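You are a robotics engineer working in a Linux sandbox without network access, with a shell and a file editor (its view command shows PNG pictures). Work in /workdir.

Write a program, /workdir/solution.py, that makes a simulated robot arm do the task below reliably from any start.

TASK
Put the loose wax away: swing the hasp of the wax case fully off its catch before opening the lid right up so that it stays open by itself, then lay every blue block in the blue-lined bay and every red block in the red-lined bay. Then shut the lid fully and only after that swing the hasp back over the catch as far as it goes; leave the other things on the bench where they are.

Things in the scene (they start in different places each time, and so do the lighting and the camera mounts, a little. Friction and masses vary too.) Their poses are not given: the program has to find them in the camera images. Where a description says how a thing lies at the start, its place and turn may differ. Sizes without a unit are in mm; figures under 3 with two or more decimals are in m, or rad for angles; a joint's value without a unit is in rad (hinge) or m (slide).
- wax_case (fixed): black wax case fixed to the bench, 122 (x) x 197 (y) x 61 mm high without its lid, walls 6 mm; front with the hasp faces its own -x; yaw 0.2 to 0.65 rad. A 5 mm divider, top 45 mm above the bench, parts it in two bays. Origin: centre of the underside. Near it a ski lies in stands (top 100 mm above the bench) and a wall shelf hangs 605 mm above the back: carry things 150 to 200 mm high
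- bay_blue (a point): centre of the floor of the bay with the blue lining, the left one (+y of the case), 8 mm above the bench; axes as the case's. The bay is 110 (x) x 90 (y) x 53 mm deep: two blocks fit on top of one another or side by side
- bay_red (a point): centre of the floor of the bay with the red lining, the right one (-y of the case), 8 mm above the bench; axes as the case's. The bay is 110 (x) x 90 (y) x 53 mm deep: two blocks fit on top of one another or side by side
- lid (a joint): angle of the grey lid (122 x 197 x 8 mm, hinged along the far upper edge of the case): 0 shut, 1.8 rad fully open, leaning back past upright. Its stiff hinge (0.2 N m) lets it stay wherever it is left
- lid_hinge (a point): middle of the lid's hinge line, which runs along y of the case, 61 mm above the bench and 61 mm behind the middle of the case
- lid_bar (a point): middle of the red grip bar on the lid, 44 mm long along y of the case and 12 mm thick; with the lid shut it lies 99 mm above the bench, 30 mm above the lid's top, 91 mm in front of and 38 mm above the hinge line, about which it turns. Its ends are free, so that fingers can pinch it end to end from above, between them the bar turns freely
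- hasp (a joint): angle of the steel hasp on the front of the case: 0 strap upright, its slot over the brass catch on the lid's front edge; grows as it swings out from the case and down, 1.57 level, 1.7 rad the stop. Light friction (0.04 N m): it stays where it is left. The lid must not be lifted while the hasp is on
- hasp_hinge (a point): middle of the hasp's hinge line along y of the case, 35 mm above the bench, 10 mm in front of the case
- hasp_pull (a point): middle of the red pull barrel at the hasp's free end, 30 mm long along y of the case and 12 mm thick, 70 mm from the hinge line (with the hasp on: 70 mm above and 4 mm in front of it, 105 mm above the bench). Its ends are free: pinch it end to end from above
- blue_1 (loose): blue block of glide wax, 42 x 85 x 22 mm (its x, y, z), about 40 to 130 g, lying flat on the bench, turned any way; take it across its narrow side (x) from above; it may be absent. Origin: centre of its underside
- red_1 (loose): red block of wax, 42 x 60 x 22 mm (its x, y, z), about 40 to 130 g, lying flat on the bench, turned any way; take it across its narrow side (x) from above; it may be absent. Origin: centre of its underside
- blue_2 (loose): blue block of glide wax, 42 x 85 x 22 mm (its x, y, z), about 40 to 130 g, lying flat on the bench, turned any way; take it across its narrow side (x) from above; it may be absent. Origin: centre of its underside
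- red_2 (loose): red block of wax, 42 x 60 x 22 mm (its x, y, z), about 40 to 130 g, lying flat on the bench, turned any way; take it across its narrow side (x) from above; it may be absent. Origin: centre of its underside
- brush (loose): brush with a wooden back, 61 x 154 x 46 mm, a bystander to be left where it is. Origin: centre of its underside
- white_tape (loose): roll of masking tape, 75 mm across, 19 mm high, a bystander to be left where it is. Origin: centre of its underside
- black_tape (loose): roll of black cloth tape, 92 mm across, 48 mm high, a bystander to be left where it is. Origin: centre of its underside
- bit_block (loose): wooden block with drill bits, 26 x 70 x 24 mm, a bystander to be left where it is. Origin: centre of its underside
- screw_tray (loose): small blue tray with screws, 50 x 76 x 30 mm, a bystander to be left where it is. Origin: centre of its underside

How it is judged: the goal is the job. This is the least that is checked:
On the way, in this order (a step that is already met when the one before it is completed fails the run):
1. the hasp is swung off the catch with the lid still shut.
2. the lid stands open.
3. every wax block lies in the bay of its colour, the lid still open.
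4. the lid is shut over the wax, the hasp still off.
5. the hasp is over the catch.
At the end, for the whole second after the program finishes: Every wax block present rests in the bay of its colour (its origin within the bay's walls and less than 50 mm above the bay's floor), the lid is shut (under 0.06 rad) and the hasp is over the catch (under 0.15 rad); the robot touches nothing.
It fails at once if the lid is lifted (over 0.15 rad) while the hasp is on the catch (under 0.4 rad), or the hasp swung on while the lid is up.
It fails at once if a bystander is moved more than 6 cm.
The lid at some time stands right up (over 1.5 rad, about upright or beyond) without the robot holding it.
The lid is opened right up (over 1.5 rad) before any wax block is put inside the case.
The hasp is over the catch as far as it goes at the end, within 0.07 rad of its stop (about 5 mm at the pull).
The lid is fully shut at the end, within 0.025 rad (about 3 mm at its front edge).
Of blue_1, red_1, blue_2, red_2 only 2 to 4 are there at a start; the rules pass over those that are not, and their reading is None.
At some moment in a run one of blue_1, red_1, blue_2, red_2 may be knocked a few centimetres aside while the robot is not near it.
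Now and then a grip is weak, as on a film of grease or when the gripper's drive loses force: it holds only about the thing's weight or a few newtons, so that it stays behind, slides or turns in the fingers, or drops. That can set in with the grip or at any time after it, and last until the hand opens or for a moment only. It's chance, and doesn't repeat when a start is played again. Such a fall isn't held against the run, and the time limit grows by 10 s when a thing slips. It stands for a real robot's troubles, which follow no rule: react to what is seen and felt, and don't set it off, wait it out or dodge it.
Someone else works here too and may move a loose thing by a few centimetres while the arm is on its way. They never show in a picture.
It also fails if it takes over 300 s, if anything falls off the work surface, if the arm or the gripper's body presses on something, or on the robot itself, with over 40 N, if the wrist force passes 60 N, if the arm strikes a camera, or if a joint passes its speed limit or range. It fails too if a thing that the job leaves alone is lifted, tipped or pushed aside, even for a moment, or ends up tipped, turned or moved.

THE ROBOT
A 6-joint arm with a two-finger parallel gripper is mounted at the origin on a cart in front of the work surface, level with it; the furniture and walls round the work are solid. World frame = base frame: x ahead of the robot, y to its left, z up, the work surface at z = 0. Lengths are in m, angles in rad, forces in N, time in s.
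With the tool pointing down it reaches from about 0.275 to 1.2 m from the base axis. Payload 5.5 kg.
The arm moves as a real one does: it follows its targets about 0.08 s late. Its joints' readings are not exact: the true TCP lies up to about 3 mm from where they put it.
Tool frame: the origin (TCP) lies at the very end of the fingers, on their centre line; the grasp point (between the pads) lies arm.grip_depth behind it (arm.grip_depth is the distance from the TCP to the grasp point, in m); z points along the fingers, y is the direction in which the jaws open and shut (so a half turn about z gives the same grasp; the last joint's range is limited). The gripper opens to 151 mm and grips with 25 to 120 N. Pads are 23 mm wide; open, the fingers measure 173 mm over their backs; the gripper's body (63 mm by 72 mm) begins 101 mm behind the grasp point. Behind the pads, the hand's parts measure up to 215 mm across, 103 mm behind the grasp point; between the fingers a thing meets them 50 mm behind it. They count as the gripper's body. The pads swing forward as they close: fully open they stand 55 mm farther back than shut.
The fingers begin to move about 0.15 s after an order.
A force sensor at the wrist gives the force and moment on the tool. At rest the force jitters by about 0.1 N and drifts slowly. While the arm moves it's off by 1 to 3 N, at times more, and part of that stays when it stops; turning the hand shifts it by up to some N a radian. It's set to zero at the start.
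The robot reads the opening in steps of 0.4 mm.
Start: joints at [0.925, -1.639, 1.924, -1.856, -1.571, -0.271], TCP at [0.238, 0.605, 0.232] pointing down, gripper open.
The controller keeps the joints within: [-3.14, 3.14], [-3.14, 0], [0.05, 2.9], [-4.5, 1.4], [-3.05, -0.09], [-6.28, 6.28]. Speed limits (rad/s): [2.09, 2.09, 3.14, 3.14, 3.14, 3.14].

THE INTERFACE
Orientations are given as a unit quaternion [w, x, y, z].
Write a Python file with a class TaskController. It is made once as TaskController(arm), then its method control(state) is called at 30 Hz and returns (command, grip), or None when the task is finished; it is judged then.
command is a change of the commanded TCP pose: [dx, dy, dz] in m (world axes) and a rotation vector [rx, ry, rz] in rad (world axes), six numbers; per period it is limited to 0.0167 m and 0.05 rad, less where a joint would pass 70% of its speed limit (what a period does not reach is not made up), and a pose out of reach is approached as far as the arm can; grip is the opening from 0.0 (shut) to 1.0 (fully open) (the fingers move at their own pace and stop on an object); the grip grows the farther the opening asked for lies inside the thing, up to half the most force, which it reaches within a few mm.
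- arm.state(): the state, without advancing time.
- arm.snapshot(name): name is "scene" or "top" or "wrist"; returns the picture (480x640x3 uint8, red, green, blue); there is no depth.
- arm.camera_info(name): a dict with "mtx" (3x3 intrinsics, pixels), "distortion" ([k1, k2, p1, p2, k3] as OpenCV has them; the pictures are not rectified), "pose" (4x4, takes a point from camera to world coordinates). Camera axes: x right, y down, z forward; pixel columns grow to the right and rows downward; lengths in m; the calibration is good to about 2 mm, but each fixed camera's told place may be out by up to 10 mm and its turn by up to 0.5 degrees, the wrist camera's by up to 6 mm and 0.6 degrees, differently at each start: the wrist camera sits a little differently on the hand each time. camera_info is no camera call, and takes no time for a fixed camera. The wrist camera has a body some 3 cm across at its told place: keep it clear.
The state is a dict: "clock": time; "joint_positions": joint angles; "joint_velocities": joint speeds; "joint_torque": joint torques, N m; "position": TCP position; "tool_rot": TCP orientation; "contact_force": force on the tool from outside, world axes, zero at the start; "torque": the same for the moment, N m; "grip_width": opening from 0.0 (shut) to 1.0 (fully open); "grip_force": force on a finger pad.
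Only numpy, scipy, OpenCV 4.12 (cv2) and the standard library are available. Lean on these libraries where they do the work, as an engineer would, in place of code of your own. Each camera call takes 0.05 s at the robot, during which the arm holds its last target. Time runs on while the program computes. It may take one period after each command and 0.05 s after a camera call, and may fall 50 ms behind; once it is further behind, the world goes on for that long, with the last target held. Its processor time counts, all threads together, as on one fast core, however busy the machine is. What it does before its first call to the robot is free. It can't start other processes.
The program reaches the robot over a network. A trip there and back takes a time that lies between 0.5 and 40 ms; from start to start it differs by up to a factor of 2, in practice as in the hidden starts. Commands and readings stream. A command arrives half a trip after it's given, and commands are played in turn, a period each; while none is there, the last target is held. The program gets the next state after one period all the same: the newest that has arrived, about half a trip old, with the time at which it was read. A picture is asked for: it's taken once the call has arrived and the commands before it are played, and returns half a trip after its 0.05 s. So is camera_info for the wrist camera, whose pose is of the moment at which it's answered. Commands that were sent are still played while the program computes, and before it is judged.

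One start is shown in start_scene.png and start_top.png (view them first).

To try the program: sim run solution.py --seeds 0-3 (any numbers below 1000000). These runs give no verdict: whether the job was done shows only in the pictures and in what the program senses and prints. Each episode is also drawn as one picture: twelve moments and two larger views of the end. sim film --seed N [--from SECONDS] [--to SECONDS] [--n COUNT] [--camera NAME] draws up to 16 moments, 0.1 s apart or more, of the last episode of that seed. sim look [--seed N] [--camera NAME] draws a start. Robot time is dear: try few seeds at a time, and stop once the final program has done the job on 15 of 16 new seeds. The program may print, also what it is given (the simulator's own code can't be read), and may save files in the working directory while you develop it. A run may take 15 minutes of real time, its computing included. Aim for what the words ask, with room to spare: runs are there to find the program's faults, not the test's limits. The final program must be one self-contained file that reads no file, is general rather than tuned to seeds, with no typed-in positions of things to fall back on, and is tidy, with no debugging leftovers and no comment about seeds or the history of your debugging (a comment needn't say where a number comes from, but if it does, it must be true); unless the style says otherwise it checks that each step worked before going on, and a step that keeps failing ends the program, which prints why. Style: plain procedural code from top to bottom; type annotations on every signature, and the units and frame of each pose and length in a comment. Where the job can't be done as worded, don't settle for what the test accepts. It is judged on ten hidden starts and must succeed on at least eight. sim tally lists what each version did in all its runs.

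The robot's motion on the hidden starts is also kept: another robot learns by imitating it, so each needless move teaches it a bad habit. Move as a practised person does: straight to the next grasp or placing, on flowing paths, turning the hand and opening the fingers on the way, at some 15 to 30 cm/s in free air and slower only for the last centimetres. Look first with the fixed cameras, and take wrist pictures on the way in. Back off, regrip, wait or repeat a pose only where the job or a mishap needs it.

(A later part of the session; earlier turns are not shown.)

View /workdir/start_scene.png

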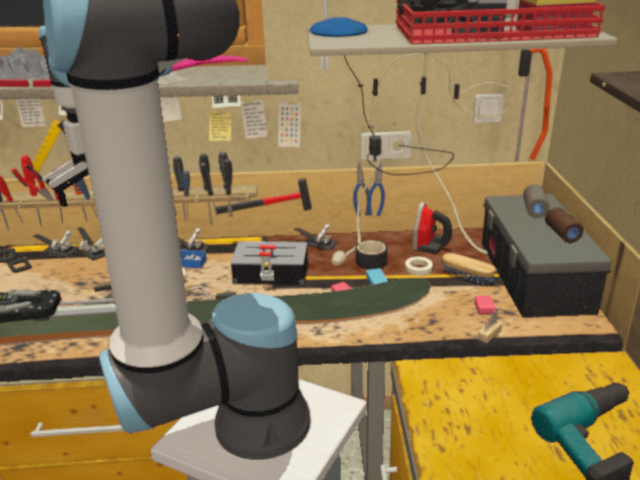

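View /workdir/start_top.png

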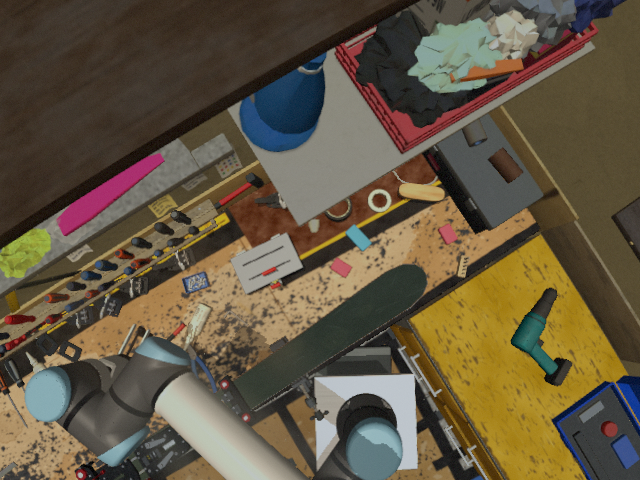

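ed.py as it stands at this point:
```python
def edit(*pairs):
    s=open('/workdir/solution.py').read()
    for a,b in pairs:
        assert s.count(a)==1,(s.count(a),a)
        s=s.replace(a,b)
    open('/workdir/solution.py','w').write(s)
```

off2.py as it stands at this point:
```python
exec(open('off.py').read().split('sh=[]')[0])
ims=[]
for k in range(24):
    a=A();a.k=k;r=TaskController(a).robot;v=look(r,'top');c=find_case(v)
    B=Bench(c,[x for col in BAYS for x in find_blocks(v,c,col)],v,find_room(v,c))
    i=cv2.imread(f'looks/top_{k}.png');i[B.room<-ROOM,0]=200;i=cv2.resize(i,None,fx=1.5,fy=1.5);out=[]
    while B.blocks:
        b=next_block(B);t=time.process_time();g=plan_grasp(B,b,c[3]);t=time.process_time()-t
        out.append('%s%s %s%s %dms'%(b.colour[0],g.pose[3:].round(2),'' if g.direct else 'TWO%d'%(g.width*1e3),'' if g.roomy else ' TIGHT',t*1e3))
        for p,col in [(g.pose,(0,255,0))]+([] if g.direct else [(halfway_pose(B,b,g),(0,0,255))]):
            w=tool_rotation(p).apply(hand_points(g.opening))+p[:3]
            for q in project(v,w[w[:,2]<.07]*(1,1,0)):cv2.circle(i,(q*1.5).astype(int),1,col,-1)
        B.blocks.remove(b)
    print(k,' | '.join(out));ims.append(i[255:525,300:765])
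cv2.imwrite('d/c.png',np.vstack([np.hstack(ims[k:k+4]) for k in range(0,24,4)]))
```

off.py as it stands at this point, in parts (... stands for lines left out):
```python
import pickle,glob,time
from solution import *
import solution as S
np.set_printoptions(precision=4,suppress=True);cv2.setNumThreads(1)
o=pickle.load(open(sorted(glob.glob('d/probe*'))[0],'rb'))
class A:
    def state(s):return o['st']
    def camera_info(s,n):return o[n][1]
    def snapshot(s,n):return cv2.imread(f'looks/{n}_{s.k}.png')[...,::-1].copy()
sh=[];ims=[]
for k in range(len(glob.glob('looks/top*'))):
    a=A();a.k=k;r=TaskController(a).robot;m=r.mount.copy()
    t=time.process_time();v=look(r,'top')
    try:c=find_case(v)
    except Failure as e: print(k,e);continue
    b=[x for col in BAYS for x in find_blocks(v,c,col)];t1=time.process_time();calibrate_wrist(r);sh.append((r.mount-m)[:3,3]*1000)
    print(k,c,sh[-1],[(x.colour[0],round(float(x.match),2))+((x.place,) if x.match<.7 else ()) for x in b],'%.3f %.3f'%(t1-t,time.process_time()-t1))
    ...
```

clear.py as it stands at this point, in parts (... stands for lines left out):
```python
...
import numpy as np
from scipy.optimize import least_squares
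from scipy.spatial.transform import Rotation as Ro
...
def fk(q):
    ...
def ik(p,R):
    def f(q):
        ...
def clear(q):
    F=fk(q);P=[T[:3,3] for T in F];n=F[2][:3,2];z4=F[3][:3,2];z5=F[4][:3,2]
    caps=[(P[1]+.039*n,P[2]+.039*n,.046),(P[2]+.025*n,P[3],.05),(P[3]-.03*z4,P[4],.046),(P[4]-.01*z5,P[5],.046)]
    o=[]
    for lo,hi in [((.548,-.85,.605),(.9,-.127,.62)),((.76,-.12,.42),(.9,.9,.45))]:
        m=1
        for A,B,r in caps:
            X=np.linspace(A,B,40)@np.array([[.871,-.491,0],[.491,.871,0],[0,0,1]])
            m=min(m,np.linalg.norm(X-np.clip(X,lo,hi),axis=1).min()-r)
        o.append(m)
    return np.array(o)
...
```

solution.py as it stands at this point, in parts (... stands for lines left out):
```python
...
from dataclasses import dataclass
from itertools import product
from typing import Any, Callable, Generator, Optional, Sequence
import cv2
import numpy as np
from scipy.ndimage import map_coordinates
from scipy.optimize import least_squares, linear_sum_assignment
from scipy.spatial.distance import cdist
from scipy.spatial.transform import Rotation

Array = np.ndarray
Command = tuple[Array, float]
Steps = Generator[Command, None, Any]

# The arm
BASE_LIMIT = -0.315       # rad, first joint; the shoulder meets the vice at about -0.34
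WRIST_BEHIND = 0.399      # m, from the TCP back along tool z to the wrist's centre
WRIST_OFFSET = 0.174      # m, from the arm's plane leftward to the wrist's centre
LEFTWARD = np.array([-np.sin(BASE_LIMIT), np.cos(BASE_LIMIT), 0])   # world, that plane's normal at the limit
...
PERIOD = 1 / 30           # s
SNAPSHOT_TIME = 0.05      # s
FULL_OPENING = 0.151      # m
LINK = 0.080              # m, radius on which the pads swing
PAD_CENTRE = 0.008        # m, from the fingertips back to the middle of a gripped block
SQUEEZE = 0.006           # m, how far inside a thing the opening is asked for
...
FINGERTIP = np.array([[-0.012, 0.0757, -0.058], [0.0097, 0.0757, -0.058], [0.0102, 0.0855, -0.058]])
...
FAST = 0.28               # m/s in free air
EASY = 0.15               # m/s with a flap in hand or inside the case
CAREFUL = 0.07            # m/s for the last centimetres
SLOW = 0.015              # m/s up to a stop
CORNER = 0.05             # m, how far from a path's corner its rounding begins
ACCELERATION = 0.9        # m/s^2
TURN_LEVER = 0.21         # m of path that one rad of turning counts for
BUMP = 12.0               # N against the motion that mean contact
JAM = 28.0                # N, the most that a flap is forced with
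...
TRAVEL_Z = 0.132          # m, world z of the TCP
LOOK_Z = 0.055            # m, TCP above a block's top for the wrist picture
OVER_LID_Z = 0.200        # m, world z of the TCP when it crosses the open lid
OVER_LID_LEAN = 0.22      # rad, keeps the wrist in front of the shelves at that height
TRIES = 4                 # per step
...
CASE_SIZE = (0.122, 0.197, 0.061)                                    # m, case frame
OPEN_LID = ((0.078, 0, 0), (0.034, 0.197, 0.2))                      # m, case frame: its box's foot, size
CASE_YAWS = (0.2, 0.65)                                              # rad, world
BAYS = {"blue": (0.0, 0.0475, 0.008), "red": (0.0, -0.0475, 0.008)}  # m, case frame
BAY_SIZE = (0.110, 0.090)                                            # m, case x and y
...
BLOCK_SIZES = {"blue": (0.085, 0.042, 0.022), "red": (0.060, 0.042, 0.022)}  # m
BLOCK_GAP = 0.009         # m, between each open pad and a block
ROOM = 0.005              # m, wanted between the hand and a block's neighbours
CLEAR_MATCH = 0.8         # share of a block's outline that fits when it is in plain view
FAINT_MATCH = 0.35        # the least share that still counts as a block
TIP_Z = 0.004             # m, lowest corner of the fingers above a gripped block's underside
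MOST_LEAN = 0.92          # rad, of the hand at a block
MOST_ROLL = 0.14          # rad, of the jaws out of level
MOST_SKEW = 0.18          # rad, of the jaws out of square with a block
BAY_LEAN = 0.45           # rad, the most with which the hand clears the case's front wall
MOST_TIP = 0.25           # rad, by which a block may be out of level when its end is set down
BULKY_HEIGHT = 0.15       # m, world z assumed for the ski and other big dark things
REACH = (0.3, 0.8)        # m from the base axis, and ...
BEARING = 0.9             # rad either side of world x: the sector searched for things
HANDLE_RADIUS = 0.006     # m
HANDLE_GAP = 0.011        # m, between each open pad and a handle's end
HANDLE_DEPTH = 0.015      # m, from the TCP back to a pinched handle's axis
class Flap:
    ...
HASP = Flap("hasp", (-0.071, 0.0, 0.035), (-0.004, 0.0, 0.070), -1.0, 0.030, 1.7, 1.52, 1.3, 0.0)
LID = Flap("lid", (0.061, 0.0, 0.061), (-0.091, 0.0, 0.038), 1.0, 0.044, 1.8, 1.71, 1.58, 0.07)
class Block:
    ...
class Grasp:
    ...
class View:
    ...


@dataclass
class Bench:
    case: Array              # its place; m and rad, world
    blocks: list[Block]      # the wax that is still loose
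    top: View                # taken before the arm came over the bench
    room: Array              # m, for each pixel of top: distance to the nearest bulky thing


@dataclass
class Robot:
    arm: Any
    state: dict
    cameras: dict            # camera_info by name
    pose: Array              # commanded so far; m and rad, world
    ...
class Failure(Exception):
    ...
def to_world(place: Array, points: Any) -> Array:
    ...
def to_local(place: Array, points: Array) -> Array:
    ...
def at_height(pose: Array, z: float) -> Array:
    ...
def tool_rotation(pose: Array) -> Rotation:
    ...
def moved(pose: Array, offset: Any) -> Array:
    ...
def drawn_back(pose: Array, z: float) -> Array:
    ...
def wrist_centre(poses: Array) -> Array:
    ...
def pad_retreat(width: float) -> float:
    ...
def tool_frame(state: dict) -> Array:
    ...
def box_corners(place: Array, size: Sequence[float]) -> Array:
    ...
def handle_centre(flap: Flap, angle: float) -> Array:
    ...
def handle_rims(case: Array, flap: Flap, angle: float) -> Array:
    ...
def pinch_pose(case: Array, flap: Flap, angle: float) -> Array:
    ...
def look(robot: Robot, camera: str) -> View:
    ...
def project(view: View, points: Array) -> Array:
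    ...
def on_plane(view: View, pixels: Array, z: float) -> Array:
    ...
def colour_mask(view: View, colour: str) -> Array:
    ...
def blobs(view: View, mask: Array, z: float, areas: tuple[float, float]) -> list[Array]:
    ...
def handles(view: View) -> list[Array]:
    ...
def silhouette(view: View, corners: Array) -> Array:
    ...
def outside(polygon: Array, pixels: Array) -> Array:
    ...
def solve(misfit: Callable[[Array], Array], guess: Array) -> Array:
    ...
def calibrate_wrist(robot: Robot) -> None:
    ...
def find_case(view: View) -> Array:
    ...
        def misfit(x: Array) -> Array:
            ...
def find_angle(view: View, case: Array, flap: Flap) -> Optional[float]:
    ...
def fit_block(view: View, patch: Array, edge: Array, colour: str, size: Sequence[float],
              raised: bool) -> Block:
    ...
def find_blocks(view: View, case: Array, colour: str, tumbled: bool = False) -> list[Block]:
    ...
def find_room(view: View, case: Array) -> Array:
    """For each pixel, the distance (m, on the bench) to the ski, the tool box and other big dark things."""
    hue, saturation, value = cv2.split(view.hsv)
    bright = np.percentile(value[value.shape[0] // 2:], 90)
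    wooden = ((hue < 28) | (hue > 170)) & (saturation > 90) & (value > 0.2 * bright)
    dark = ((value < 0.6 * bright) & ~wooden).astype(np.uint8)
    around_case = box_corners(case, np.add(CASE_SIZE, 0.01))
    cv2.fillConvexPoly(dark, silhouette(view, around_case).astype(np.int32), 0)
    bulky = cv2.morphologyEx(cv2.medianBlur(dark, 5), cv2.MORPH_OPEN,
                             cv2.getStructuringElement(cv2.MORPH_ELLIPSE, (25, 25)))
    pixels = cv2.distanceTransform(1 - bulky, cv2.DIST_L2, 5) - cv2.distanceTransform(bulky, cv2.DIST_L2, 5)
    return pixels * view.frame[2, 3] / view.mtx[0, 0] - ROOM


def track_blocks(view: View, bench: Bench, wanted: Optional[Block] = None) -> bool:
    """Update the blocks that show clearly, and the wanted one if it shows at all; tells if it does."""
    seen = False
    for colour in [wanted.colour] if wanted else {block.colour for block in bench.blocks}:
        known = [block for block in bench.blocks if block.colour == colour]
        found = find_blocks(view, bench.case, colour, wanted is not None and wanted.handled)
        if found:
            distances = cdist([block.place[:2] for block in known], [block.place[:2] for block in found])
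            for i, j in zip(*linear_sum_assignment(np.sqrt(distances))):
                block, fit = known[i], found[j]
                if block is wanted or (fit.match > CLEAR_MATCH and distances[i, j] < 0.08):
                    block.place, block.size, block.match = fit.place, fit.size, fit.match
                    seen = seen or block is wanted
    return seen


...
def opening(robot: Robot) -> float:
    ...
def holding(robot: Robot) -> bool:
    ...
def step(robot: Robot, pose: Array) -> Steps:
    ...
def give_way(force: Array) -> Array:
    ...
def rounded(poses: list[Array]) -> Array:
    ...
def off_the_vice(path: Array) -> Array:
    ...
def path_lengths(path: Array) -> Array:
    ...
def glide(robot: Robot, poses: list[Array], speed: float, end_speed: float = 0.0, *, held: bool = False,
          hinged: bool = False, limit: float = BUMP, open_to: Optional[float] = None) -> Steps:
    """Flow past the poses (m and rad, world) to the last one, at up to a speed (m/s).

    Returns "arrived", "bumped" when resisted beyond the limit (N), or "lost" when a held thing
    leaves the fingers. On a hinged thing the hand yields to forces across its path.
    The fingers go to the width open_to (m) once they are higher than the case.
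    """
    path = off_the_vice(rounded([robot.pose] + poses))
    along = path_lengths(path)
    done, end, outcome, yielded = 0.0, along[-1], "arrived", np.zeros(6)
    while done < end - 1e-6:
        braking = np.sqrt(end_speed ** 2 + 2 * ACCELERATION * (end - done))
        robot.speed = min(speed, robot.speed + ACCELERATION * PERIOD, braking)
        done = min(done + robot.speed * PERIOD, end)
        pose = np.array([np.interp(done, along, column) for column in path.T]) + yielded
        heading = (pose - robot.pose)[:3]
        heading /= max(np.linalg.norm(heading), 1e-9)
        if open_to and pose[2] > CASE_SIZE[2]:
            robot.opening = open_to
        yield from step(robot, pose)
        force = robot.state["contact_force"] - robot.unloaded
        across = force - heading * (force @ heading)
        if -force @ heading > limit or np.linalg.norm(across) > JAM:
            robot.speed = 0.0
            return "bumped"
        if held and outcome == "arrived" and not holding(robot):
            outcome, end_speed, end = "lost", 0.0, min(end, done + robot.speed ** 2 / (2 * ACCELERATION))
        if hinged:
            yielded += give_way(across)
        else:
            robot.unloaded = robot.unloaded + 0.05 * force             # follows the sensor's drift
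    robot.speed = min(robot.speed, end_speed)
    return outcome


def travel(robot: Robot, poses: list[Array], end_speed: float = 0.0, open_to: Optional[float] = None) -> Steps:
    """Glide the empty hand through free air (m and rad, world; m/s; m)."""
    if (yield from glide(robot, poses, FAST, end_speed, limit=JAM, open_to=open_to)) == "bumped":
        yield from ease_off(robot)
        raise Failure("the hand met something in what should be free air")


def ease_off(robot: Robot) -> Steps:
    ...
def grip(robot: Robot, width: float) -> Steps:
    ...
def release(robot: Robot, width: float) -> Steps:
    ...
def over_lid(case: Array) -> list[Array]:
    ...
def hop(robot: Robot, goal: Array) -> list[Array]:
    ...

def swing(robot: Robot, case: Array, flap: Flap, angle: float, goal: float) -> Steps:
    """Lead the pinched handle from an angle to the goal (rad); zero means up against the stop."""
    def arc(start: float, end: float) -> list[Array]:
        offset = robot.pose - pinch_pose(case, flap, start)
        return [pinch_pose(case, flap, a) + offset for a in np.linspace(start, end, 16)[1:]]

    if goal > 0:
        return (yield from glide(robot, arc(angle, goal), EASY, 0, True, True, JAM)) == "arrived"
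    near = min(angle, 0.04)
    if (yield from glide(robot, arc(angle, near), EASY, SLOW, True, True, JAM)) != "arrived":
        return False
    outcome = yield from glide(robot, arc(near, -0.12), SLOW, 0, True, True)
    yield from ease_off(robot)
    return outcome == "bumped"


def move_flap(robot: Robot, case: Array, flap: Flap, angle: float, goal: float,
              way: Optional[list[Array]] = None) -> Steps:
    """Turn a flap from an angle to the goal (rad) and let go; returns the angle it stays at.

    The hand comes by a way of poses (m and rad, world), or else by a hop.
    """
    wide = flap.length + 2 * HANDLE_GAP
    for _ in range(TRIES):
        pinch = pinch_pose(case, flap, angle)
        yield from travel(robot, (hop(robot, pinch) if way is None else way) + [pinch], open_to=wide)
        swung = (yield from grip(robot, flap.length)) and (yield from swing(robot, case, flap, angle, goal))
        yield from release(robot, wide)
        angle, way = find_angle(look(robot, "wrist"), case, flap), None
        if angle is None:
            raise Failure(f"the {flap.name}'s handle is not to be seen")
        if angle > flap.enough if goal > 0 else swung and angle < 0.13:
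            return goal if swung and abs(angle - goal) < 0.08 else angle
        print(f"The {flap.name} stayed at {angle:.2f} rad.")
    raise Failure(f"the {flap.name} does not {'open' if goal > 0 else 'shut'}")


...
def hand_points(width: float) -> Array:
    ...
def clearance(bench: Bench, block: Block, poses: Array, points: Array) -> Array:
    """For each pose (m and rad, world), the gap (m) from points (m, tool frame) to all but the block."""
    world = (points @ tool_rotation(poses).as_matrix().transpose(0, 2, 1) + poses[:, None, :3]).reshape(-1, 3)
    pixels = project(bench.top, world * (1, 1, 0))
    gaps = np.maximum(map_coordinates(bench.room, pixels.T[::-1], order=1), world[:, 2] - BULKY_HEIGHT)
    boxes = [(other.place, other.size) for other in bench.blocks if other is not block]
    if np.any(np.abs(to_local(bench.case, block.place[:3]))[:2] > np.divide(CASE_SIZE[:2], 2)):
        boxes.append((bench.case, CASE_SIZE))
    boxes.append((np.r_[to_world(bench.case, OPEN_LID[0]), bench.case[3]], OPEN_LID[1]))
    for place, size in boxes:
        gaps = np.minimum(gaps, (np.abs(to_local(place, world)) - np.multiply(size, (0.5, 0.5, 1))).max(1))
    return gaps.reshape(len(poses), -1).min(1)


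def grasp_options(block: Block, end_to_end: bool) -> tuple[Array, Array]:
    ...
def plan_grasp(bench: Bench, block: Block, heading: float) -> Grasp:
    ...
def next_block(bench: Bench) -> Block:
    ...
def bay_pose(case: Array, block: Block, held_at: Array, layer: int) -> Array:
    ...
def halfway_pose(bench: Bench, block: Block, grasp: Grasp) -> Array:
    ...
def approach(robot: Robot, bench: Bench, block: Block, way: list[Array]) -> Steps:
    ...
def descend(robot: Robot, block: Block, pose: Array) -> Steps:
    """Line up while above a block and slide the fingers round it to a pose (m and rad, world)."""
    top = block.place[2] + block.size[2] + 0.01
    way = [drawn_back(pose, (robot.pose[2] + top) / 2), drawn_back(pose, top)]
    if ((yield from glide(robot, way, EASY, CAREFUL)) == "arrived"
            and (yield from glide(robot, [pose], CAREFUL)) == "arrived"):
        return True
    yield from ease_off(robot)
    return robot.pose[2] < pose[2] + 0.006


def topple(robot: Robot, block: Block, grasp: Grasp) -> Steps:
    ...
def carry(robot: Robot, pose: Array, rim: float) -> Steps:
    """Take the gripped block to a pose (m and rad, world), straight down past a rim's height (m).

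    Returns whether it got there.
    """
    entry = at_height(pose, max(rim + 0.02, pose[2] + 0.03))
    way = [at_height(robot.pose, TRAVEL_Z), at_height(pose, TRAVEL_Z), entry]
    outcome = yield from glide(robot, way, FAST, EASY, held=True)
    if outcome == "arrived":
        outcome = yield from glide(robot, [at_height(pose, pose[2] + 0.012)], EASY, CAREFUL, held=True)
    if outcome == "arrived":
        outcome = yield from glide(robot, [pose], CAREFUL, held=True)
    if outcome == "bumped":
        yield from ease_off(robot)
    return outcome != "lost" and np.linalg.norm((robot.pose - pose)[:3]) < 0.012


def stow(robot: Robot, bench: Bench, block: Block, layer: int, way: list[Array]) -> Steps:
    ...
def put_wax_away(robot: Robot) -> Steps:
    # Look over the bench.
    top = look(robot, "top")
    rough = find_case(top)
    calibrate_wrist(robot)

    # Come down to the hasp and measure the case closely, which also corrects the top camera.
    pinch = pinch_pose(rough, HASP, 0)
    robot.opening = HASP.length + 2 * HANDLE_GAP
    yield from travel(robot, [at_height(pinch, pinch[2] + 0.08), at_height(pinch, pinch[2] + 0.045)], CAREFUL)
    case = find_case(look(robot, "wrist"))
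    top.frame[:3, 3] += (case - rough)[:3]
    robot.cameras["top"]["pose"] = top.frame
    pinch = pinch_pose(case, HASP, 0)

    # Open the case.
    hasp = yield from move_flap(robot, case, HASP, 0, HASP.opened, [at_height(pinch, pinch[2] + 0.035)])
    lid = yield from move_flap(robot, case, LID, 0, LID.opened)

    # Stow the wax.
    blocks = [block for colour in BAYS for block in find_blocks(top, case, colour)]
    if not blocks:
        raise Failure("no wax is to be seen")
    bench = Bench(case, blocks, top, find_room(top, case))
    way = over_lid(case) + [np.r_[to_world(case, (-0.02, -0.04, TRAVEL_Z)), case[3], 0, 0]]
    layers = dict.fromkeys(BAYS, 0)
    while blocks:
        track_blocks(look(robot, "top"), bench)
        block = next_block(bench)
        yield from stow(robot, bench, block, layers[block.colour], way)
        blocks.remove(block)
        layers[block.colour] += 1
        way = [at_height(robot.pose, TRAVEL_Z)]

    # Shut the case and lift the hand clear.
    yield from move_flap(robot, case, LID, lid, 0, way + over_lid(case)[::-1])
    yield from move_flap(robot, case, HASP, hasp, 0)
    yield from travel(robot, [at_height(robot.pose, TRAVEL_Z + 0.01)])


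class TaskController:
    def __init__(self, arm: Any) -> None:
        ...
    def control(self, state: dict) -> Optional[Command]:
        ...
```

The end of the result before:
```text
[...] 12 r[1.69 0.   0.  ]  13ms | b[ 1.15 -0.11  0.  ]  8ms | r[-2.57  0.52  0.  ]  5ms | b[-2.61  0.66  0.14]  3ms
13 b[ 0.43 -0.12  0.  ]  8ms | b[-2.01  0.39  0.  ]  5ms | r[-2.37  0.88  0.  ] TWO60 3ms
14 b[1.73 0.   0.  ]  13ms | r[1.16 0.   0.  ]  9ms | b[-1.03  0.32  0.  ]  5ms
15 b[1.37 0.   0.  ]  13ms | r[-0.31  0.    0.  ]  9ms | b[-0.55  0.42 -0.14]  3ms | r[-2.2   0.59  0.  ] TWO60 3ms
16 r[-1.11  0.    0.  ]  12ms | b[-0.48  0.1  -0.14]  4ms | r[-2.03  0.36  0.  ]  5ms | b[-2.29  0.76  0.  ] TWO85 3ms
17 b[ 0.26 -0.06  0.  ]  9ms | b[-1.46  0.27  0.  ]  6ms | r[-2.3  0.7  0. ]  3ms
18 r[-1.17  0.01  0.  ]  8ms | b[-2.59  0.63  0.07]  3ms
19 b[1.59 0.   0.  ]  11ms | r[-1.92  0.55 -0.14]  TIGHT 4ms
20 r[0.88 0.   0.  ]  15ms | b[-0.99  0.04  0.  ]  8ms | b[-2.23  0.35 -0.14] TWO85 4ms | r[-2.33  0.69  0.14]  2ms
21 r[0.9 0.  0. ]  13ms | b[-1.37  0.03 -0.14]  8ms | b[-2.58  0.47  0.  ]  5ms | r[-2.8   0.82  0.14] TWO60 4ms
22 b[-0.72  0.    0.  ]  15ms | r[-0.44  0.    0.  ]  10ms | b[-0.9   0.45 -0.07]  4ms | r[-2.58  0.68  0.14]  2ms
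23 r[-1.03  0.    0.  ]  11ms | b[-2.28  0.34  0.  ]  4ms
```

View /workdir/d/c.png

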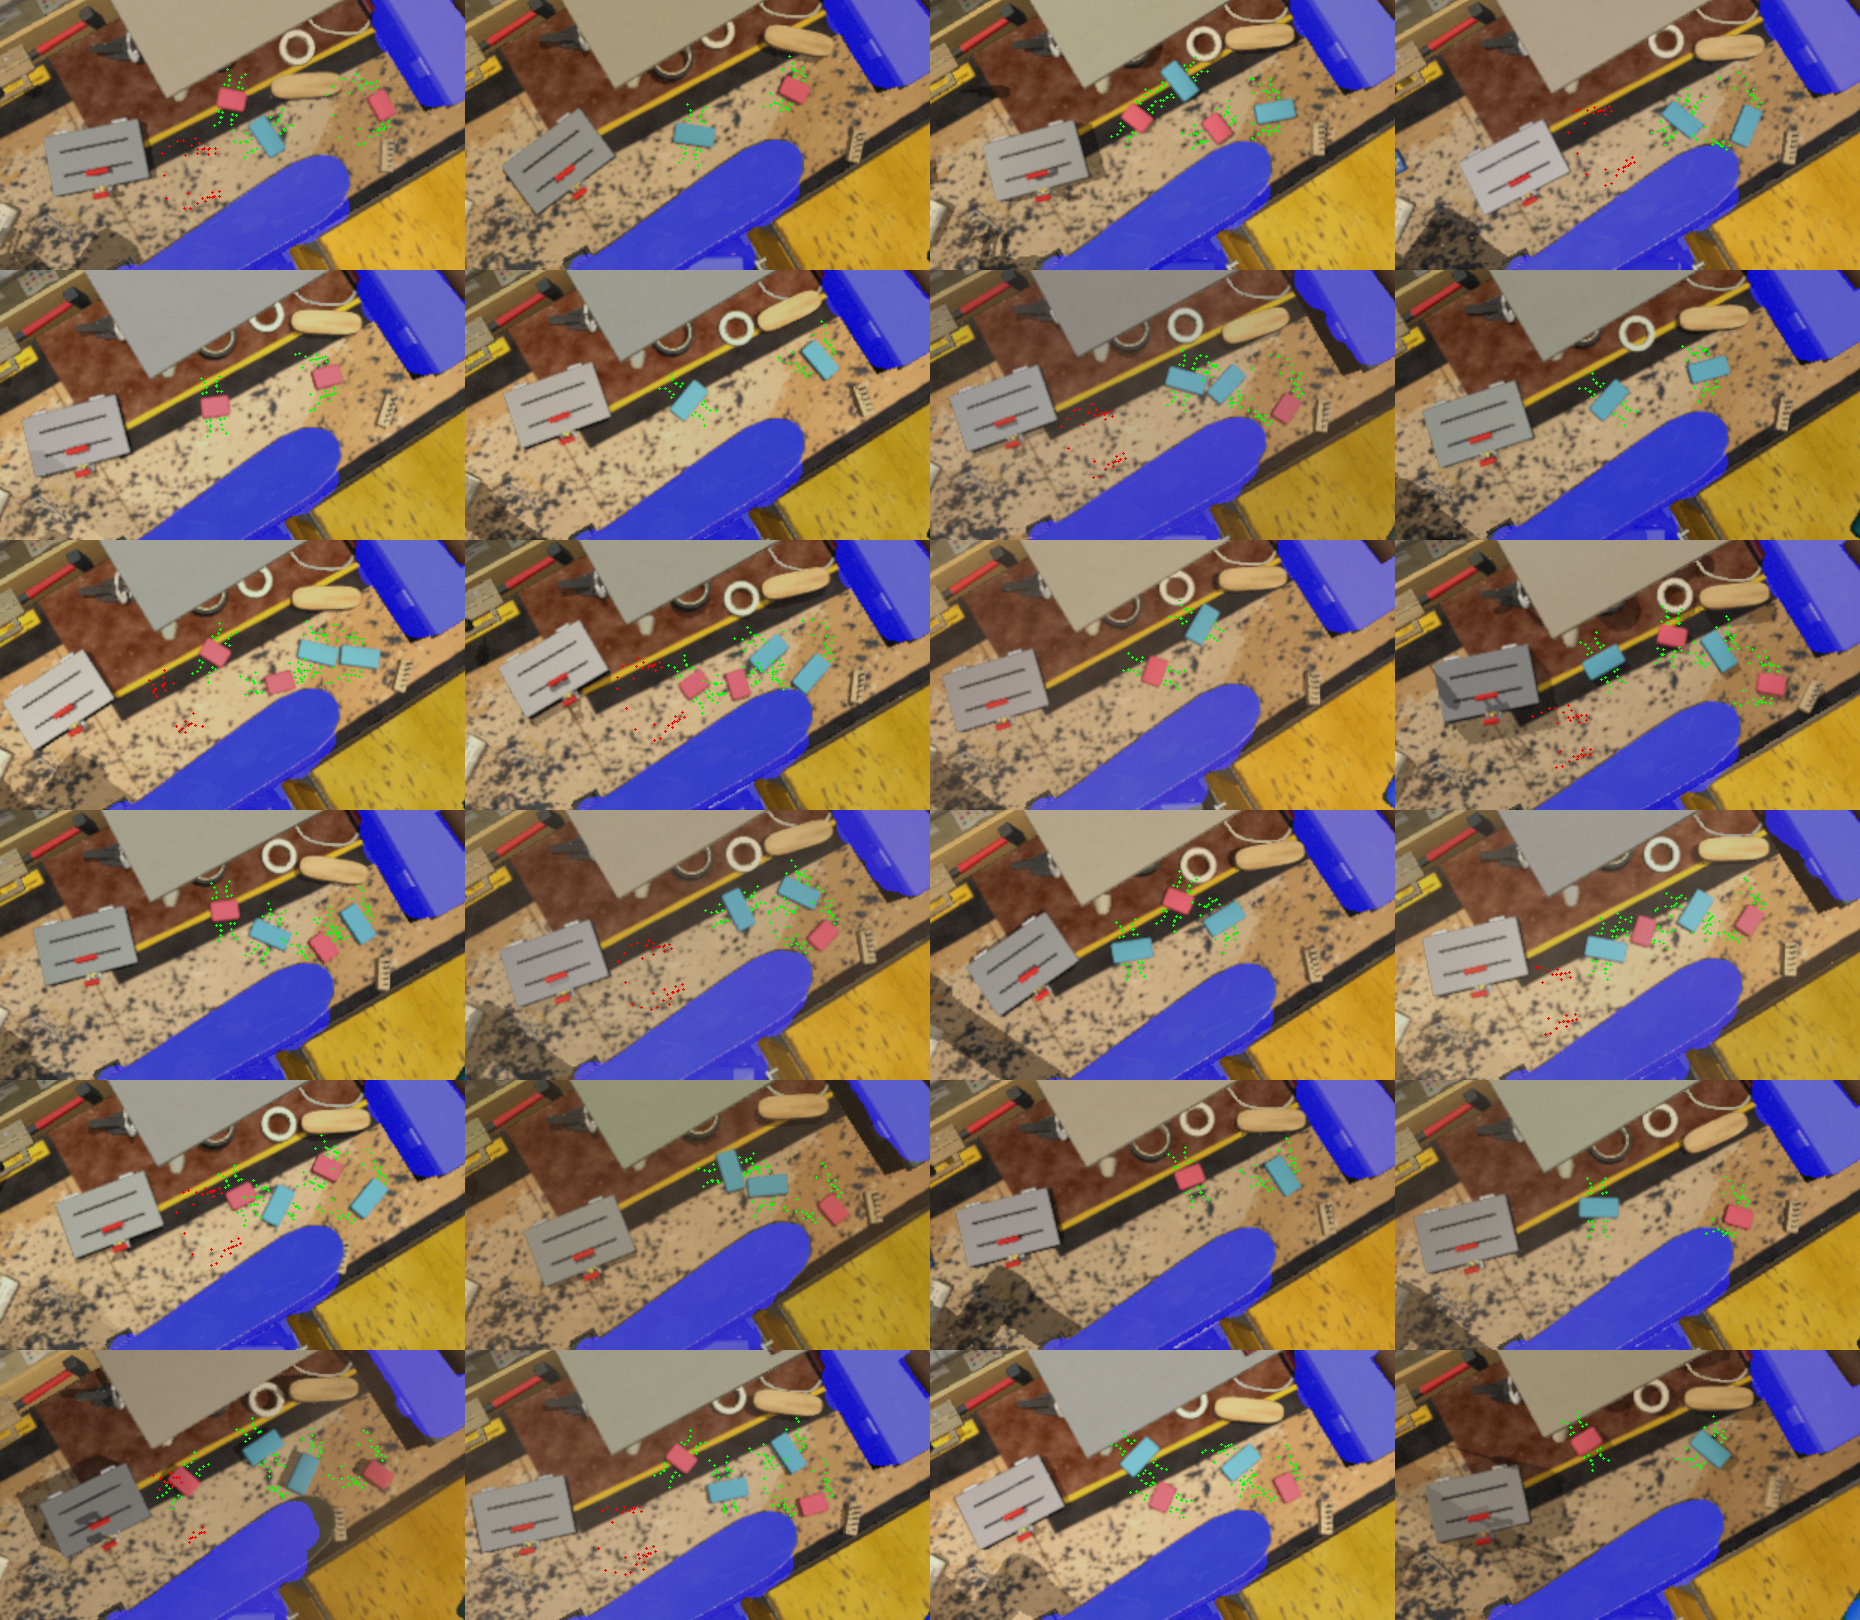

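```bash
cd /workdir; python3 - <<'E'
from ed import edit
edit(("(hue < 28)","(hue < 20)"),
("""    pixels = project(bench.top, world * (1, 1, 0))
    gaps = np.maximum(map_coordinates(bench.room, pixels.T[::-1], order=1), world[:, 2] - BULKY_HEIGHT)
    boxes = [(other.place, other.size) for other in bench.blocks if other is not block]
""","""    gaps = world[:, 2] - BULKY_HEIGHT
    for z in (0.0, 0.1):                        # m; a tall thing hides both its foot and its top
        pixels = project(bench.top, world * (1, 1, 0) + (0, 0, z))
        gaps = np.maximum(gaps, map_coordinates(bench.room, pixels.T[::-1], order=1))
    boxes = bench.bystanders + [(other.place, other.size) for other in bench.blocks if other is not block]
"""),
("nearest bulky thing\n","nearest bulky thing\n    bystanders: list[Box]\n"),
("Command = tuple","Box = tuple[Array, Sequence[float]]   # a place and a size (m)\nCommand = tuple"),
("find_room(top, case))","find_room(top, case), find_bystanders(top))"),
("def track_blocks(",'''def find_bystanders(view: View) -> list[Box]:
    """Boxes (m and rad, world) round the brush and the masking tape, the pale things next to the wax."""
    value = view.hsv[..., 2]
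    bright = np.percentile(value[value.shape[0] // 2:], 90)
    smooth = cv2.morphologyEx(value, cv2.MORPH_GRADIENT, np.ones((3, 3))) < 0.14 * value
    wood = cv2.inRange(view.hsv, (12, 70, int(0.7 * bright)), (27, 190, 255)) * smooth
    wood = cv2.morphologyEx(wood, cv2.MORPH_OPEN, cv2.getStructuringElement(cv2.MORPH_ELLIPSE, (9, 9)))
    paper = cv2.inRange(view.hsv, (0, 0, int(0.8 * bright)), (180, 75, 255))
    boxes = []
    for mask, size in ((wood, (0.154, 0.061, 0.046)), (paper, (0.075, 0.075, 0.019))):   # m
        for edge in blobs(view, mask, size[2], (0.4 * size[0] * size[1], size[0] * size[1])):
            centre, sides, angle = cv2.minAreaRect(on_plane(view, edge, size[2])[:, :2].astype(np.float32))
            if np.allclose(sorted(sides, reverse=True), np.subtract(size[:2], 0.01), atol=0.014):
                boxes.append((np.r_[centre, 0, np.radians(angle + 90 * (sides[0] < sides[1]))], size))
    return boxes


def track_blocks('''))
E
sed -i 's/find_room(v,c))/find_room(v,c),find_bystanders(v))/; s/^    while B.blocks:/    for p,z in B.bystanders:cv2.polylines(i,[(silhouette(v,box_corners(p,z))*1.5).astype(int)],True,(255,0,255))\n    while B.blocks:/' off2.py; python3 off2.py | grep -E "TWO|TIGHT"
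```

View /workdir/d/c.png

```text
0 r[1.34 0.   0.  ]  15ms | b[ 0.58 -0.14  0.  ]  11ms | r[-1.21  0.85 -0.14] TWO60 3ms
3 b[ 0.87 -0.2   0.  ]  9ms | b[-2.17  0.86 -0.14] TWO85 4ms
6 b[ 1.29 -0.01  0.  ]  15ms | b[-0.76  0.24 -0.14]  7ms | r[-2.16  0.68 -0.07] TWO60 5ms
8 r[1.07 0.   0.  ]  19ms | r[ 0.25 -0.24 -0.07] TWO60 13ms | b[-1.79  0.36  0.  ]  7ms | b[-1.7  0.6  0. ]  6ms
9 r[-0.96  0.    0.  ]  19ms | r[ 0.29 -0.17 -0.07]  10ms | b[-0.85  0.41 -0.07]  7ms | b[-2.49  0.82 -0.14] TWO85 5ms
13 b[ 0.43 -0.12  0.  ]  13ms | b[-2.01  0.39  0.  ]  8ms | r[-2.37  0.71  0.  ] TWO60 5ms
15 b[1.37 0.   0.  ]  19ms | r[-0.31  0.    0.  ]  14ms | b[-0.55  0.42 -0.14]  4ms | r[-2.2   0.59  0.  ] TWO60 5ms
16 r[-1.11  0.    0.  ]  17ms | b[-0.48  0.1  -0.14]  5ms | r[-2.03  0.36  0.  ]  8ms | b[-2.29  0.76  0.  ] TWO85 4ms
20 r[0.88 0.   0.  ]  25ms | b[-0.99  0.04  0.  ]  14ms | b[-2.23  0.35 -0.14] TWO85 7ms | r[-2.33  0.69  0.14]  4ms
21 r[0.9 0.  0. ]  19ms | b[-1.37  0.03 -0.14]  12ms | b[-2.58  0.47  0.  ]  7ms | r[-2.71  0.86  0.07] TWO60 5ms
```

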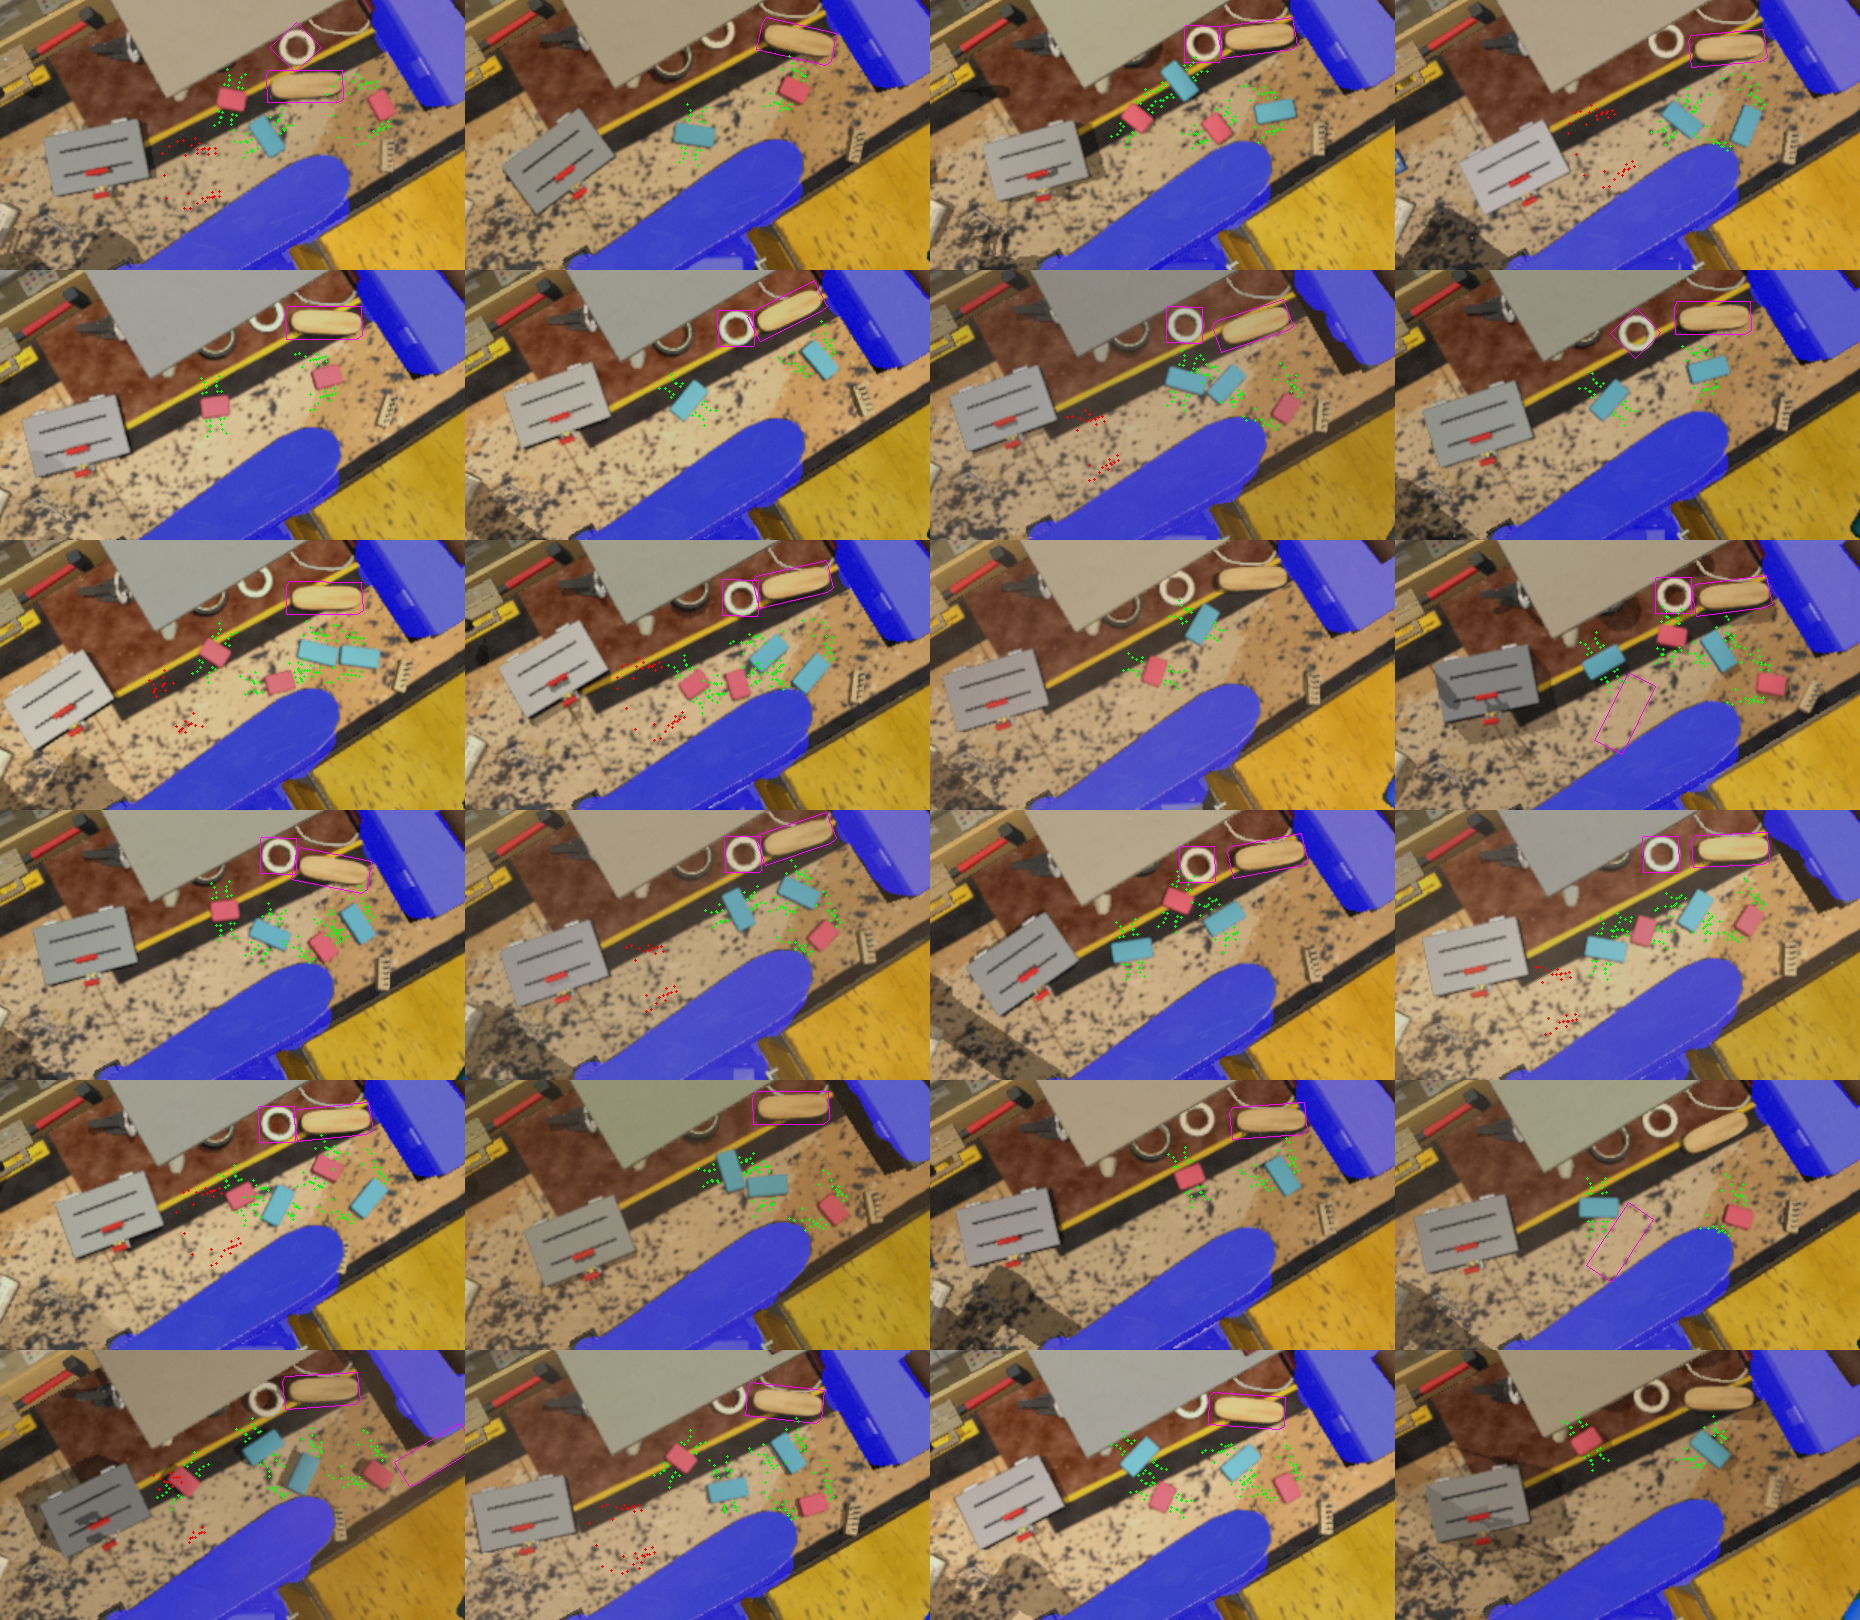

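```bash
cd /workdir; python3 - <<'E'
s=open('solution.py').read()
a=s.index('    smooth = cv2.morph');b=s.index('def track_blocks(')
s=s[:a]+'''    texture = cv2.morphologyEx(value, cv2.MORPH_GRADIENT, np.ones((3, 3))) / (value + np.float32(1))
    wood = cv2.inRange(view.hsv, (10, 60, int(0.7 * bright)), (27, 190, 255))
    disc = cv2.getStructuringElement(cv2.MORPH_ELLIPSE, (9, 9))
    brush = [cv2.morphologyEx(wood * (texture < most), cv2.MORPH_OPEN, disc) for most in (0.07, 0.1, 0.14)]
    tape = [cv2.inRange(view.hsv, (0, 0, int(0.92 * bright)), (180, most, 255)) for most in (60, 100)]
    boxes = []
    for masks, size in ((brush, (0.154, 0.061, 0.046)), (tape, (0.075, 0.075, 0.019))):   # m
        fits, area = [], size[0] * size[1]
        for edge in [edge for mask in masks for edge in blobs(view, mask, size[2], (0.35 * area, area))]:
            points = on_plane(view, edge, size[2])[:, :2].astype(np.float32)
            centre, sides, angle = cv2.minAreaRect(points)
            error = np.abs(np.subtract(sorted(sides, reverse=True), size[:2])).max()
            if error < 0.2 * size[0] and cv2.contourArea(points) > 0.73 * np.prod(sides):
                fits.append((error, *centre, 0, np.radians(angle + 90 * (sides[0] < sides[1]))))
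        if fits:
            boxes.append((np.array(min(fits)[1:]), size))
    return boxes


'''+s[b:]
open('solution.py','w').write(s)
E
cat > mock.py <<'E'
exec(open('off.py').read().split('sh=[]')[0])
import clear,sys
def ik(p):
    R=tool_rotation(p).as_matrix();W=p[:3]-.399*R[:,2];q1=np.arctan2(W[1],W[0])-np.arcsin(.17415/np.hypot(*W[:2]))
    n=np.array([-np.sin(q1),np.cos(q1),0]);e=np.array([n[1],-n[0],0]);z=np.cross(R[:,2],n);z/=np.linalg.norm(z)
    w=W-.11985*z;x,h=w@e,w[2]-.1807;d=np.hypot(x,h);q3=np.arccos((d*d-.6127**2-.57155**2)/(2*.6127*.57155))
    q2=-np.arctan2(h,x)-np.arccos((.6127**2+d*d-.57155**2)/(2*.6127*d));q4=-np.pi/2-np.arctan2(z[2],z@e)-q2-q3
    return np.array([q1,q2,q3,q4,-np.arccos(R[:,2]@n),np.arctan2(np.cross(z,R[:,0])@R[:,2],z@R[:,0])])
fc,tb,lk=S.find_case,S.track_blocks,S.look
for k in range(len(glob.glob('looks/top*'))):
    a=A();a.k=k;T=TaskController(a);r=T.robot;v=lk(r,'top');c=fc(v);t=time.process_time();by=find_bystanders(v);t=time.process_time()-t
    S.find_case=lambda v:c; ang=iter([1.52,1.71,0,0]);S.find_angle=lambda *a:next(ang)
    def track(v,B,w=None):
        if w and w.handled:
            if np.linalg.norm((r.pose[:3]-c[:3])[:2])<.1:return False
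            w.place=np.r_[r.pose[:2],0,r.pose[3]+(np.pi/2 if r.opening>.07 else 0)]
        return True
    S.track_blocks=track;P=[];Q=[]
    def grip(r,w):
        r.opening=w-.006;yield from step(r,r.pose);return True
    S.grip=grip;S.holding=lambda r:True
    def sw(*a,f=swing):
        yield from f(*a);return True
    S.swing=sw
    st=dict(o['st'])
    while True:
        st=dict(st,position=r.pose[:3],grip_width=r.opening/.151);u=T.control(st)
        if u is None:break
        P.append(u[0]);Q.append(ik(r.pose))
    P=np.array(P);Q=np.unwrap(np.array(Q),axis=0);sp=(np.abs(np.diff(Q,axis=0))*30/[2.09,2.09,3.14,3.14,3.14,3.14]).max(0)
    print(k,'T%.0f'%(len(P)/30),'rot%.3f'%np.linalg.norm(P[:,3:],axis=1).max(),'sp',sp.round(2),'q1 %.3f q3 %.2f q4 %.2f'%(Q[:,0].min(),Q[:,2].max(),Q[:,3].min()),'shelf',(np.min([clear.clear(q) for q in Q[::3]],0)*1e3).round(),[b[0][:2].round(2) for b in by],'%.2f'%t)
E
sed -i 's/(.76,-.12,.42),(.9,.9,.45)/(.79,-.1,.455),(.9,.9,.485)/' clear.py; python3 mock.py
```

```text
Traceback (most recent call last):
  File "/workdir/mock.py", line 27, in <module>
    st=dict(st,position=r.pose[:3],grip_width=r.opening/.151);u=T.control(st)
                                                                ~~~~~~~~~^^^^
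  File "/workdir/solution.py", line 907, in control
    return next(self.steps, None)
  File "/workdir/solution.py", line 870, in put_wax_away
    hasp = yield from move_flap(robot, case, HASP, 0, HASP.opened, [at_height(pinch, pinch[2] + 0.035)])
           ^^^^^^^^^^^^^^^^^^^^^^^^^^^^^^^^^^^^^^^^^^^^^^^^^^^^^^^^^^^^^^^^^^^^^^^^^^^^^^^^^^^^^^^^^^^^^
  File "/workdir/solution.py", line 645, in move_flap
    swung = (yield from grip(robot, flap.length)) and (yield from swing(robot, case, flap, angle, goal))
                                                       ^^^^^^^^^^^^^^^^^^^^^^^^^^^^^^^^^^^^^^^^^^^^^^^^
  File "/workdir/mock.py", line 23, in sw
    yield from f(*a);return True
    ^^^^^^^^^^^^^^^^
  File "/workdir/solution.py", line 626, in swing
    return (yield from glide(robot, arc(angle, goal), EASY, 0, True, True, JAM)) == "arrived"
                       ~~~~~^^^^^^^^^^^^^^^^^^^^^^^^^^^^^^^^^^^^^^^^^^^^^^^^^^^
TypeError: glide() takes from 3 to 4 positional arguments but 7 were given
```

```bash
cd /workdir; python3 - <<'E'
s=open('solution.py').read()
a=s.index('    if goal > 0:\n        return (yield');b=s.index('def move_flap')
s=s[:a]+'''    near, end_speed = (goal, 0.0) if goal > 0 else (min(angle, 0.04), SLOW)
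    outcome = yield from glide(robot, arc(angle, near), EASY, end_speed, held=True, hinged=True, limit=JAM)
    if goal > 0 or outcome != "arrived":
        return outcome == "arrived"
    return (yield from glide(robot, arc(near, -0.12), SLOW, held=True, hinged=True)) == "bumped"


'''+s[b:]
open('solution.py','w').write(s)
from ed import edit
edit(('''            robot.speed = 0.0
            return "bumped"''','''            robot.speed = 0.0
            yield from ease_off(robot)
            return "bumped"'''),
('''        yield from ease_off(robot)
        raise Failure("the hand met''','''        raise Failure("the hand met'''),
('''    yield from ease_off(robot)
    return robot.pose[2] <''','''    return robot.pose[2] <'''),
('''    if outcome == "bumped":
        yield from ease_off(robot)
''',''))
E
wc -l solution.py; python3 mock.py
```

```text
904 solution.py
0 T33 rot0.044 sp [0.41 0.33 0.16 0.34 0.34 0.63] q1 -0.315 q3 2.61 q4 -3.29 shelf [18. 75.] [array([ 0.64, -0.12]), array([ 0.73, -0.1 ])] 0.01
1 T24 rot0.044 sp [0.27 0.31 0.21 0.28 0.15 0.45] q1 -0.315 q3 2.56 q4 -2.77 shelf [22. 77.] [array([ 0.74, -0.18])] 0.01
2 T33 rot0.042 sp [0.28 0.31 0.2  0.37 0.18 0.47] q1 -0.315 q3 2.58 q4 -2.89 shelf [18. 87.] [array([ 0.75, -0.17]), array([ 0.74, -0.05])] 0.01
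3 T29 rot0.044 sp [0.4  0.33 0.18 0.36 0.38 0.56] q1 -0.315 q3 2.60 q4 -2.89 shelf [20. 56.] [array([ 0.73, -0.18])] 0.01
4 T23 rot0.044 sp [0.26 0.29 0.23 0.36 0.14 0.57] q1 -0.315 q3 2.60 q4 -2.91 shelf [21. 69.] [array([ 0.72, -0.16])] 0.01
5 T25 rot0.044 sp [0.25 0.29 0.21 0.36 0.17 0.38] q1 -0.315 q3 2.49 q4 -2.90 shelf [16. 28.] [array([ 0.74, -0.16]), array([ 0.71, -0.05])] 0.01
6 T35 rot0.044 sp [0.34 0.31 0.17 0.25 0.29 0.61] q1 -0.315 q3 2.55 q4 -2.58 shelf [18. 14.] [array([ 0.71, -0.16]), array([ 0.71, -0.02])] 0.01
7 T24 rot0.042 sp [0.26 0.29 0.2  0.32 0.09 0.24] q1 -0.315 q3 2.47 q4 -2.77 shelf [19. 54.] [array([ 0.73, -0.15]), array([0.69, 0.01])] 0.01
8 T41 rot0.044 sp [0.26 0.3  0.22 0.36 0.12 0.48] q1 -0.315 q3 2.54 q4 -2.90 shelf [18. 36.] [array([ 0.7 , -0.16])] 0.01
9 T41 rot0.044 sp [0.41 0.32 0.17 0.38 0.37 0.59] q1 -0.315 q3 2.61 q4 -2.91 shelf [12. 11.] [array([ 0.73, -0.17]), array([ 0.71, -0.06])] 0.01
10 T23 rot0.026 sp [0.25 0.28 0.16 0.21 0.02 0.1 ] q1 -0.305 q3 2.41 q4 -2.33 shelf [18. 28.] [array([ 0.74, -0.16])] 0.01
11 T36 rot0.044 sp [0.25 0.28 0.23 0.34 0.17 0.45] q1 -0.315 q3 2.57 q4 -2.91 shelf [18. 43.] [array([ 0.71, -0.19]), array([ 0.71, -0.07])] 0.01
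12 T37 rot0.044 sp [0.24 0.28 0.2  0.36 0.2  0.56] q1 -0.315 q3 2.53 q4 -2.91 shelf [16. 24.] [array([ 0.7 , -0.18]), array([ 0.73, -0.07])] 0.01
13 T36 rot0.044 sp [0.37 0.32 0.16 0.25 0.32 0.61] q1 -0.315 q3 2.57 q4 -2.82 shelf [19. 58.] [array([ 0.77, -0.18]), array([ 0.74, -0.07])] 0.01
14 T28 rot0.044 sp [0.26 0.31 0.21 0.27 0.13 0.55] q1 -0.315 q3 2.49 q4 -2.69 shelf [18. 60.] [array([ 0.73, -0.19]), array([ 0.71, -0.04])] 0.01
15 T39 rot0.044 sp [0.31 0.34 0.16 0.24 0.24 0.59] q1 -0.315 q3 2.54 q4 -2.90 shelf [18. 41.] [array([ 0.74, -0.19]), array([ 0.74, -0.04])] 0.01
16 T40 rot0.044 sp [0.38 0.31 0.17 0.29 0.37 0.57] q1 -0.315 q3 2.58 q4 -2.83 shelf [18. 42.] [array([ 0.74, -0.18]), array([ 0.74, -0.07])] 0.01
17 T31 rot0.044 sp [0.28 0.32 0.22 0.33 0.2  0.4 ] q1 -0.315 q3 2.66 q4 -2.88 shelf [18. 95.] [array([ 0.77, -0.17])] 0.01
18 T25 rot0.044 sp [0.24 0.28 0.19 0.36 0.15 0.4 ] q1 -0.315 q3 2.48 q4 -2.95 shelf [18. 36.] [array([ 0.74, -0.19])] 0.01
19 T24 rot0.044 sp [0.24 0.28 0.23 0.35 0.18 0.57] q1 -0.315 q3 2.58 q4 -2.97 shelf [18. 41.] [array([ 0.72, -0.15])] 0.01
20 T39 rot0.044 sp [0.27 0.31 0.22 0.31 0.2  0.53] q1 -0.315 q3 2.63 q4 -2.79 shelf [18. 75.] [array([ 0.74, -0.16])] 0.01
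21 T42 rot0.044 sp [0.45 0.34 0.16 0.34 0.38 0.61] q1 -0.315 q3 2.63 q4 -2.90 shelf [18. 29.] [array([ 0.72, -0.15])] 0.01
22 T36 rot0.044 sp [0.27 0.3  0.22 0.33 0.2  0.39] q1 -0.315 q3 2.56 q4 -2.91 shelf [18. 45.] [array([ 0.7 , -0.15])] 0.01
23 T24 rot0.044 sp [0.25 0.29 0.18 0.3  0.1  0.36] q1 -0.315 q3 2.45 q4 -2.79 shelf [18. 53.] [array([ 0.73, -0.16])] 0.01
```

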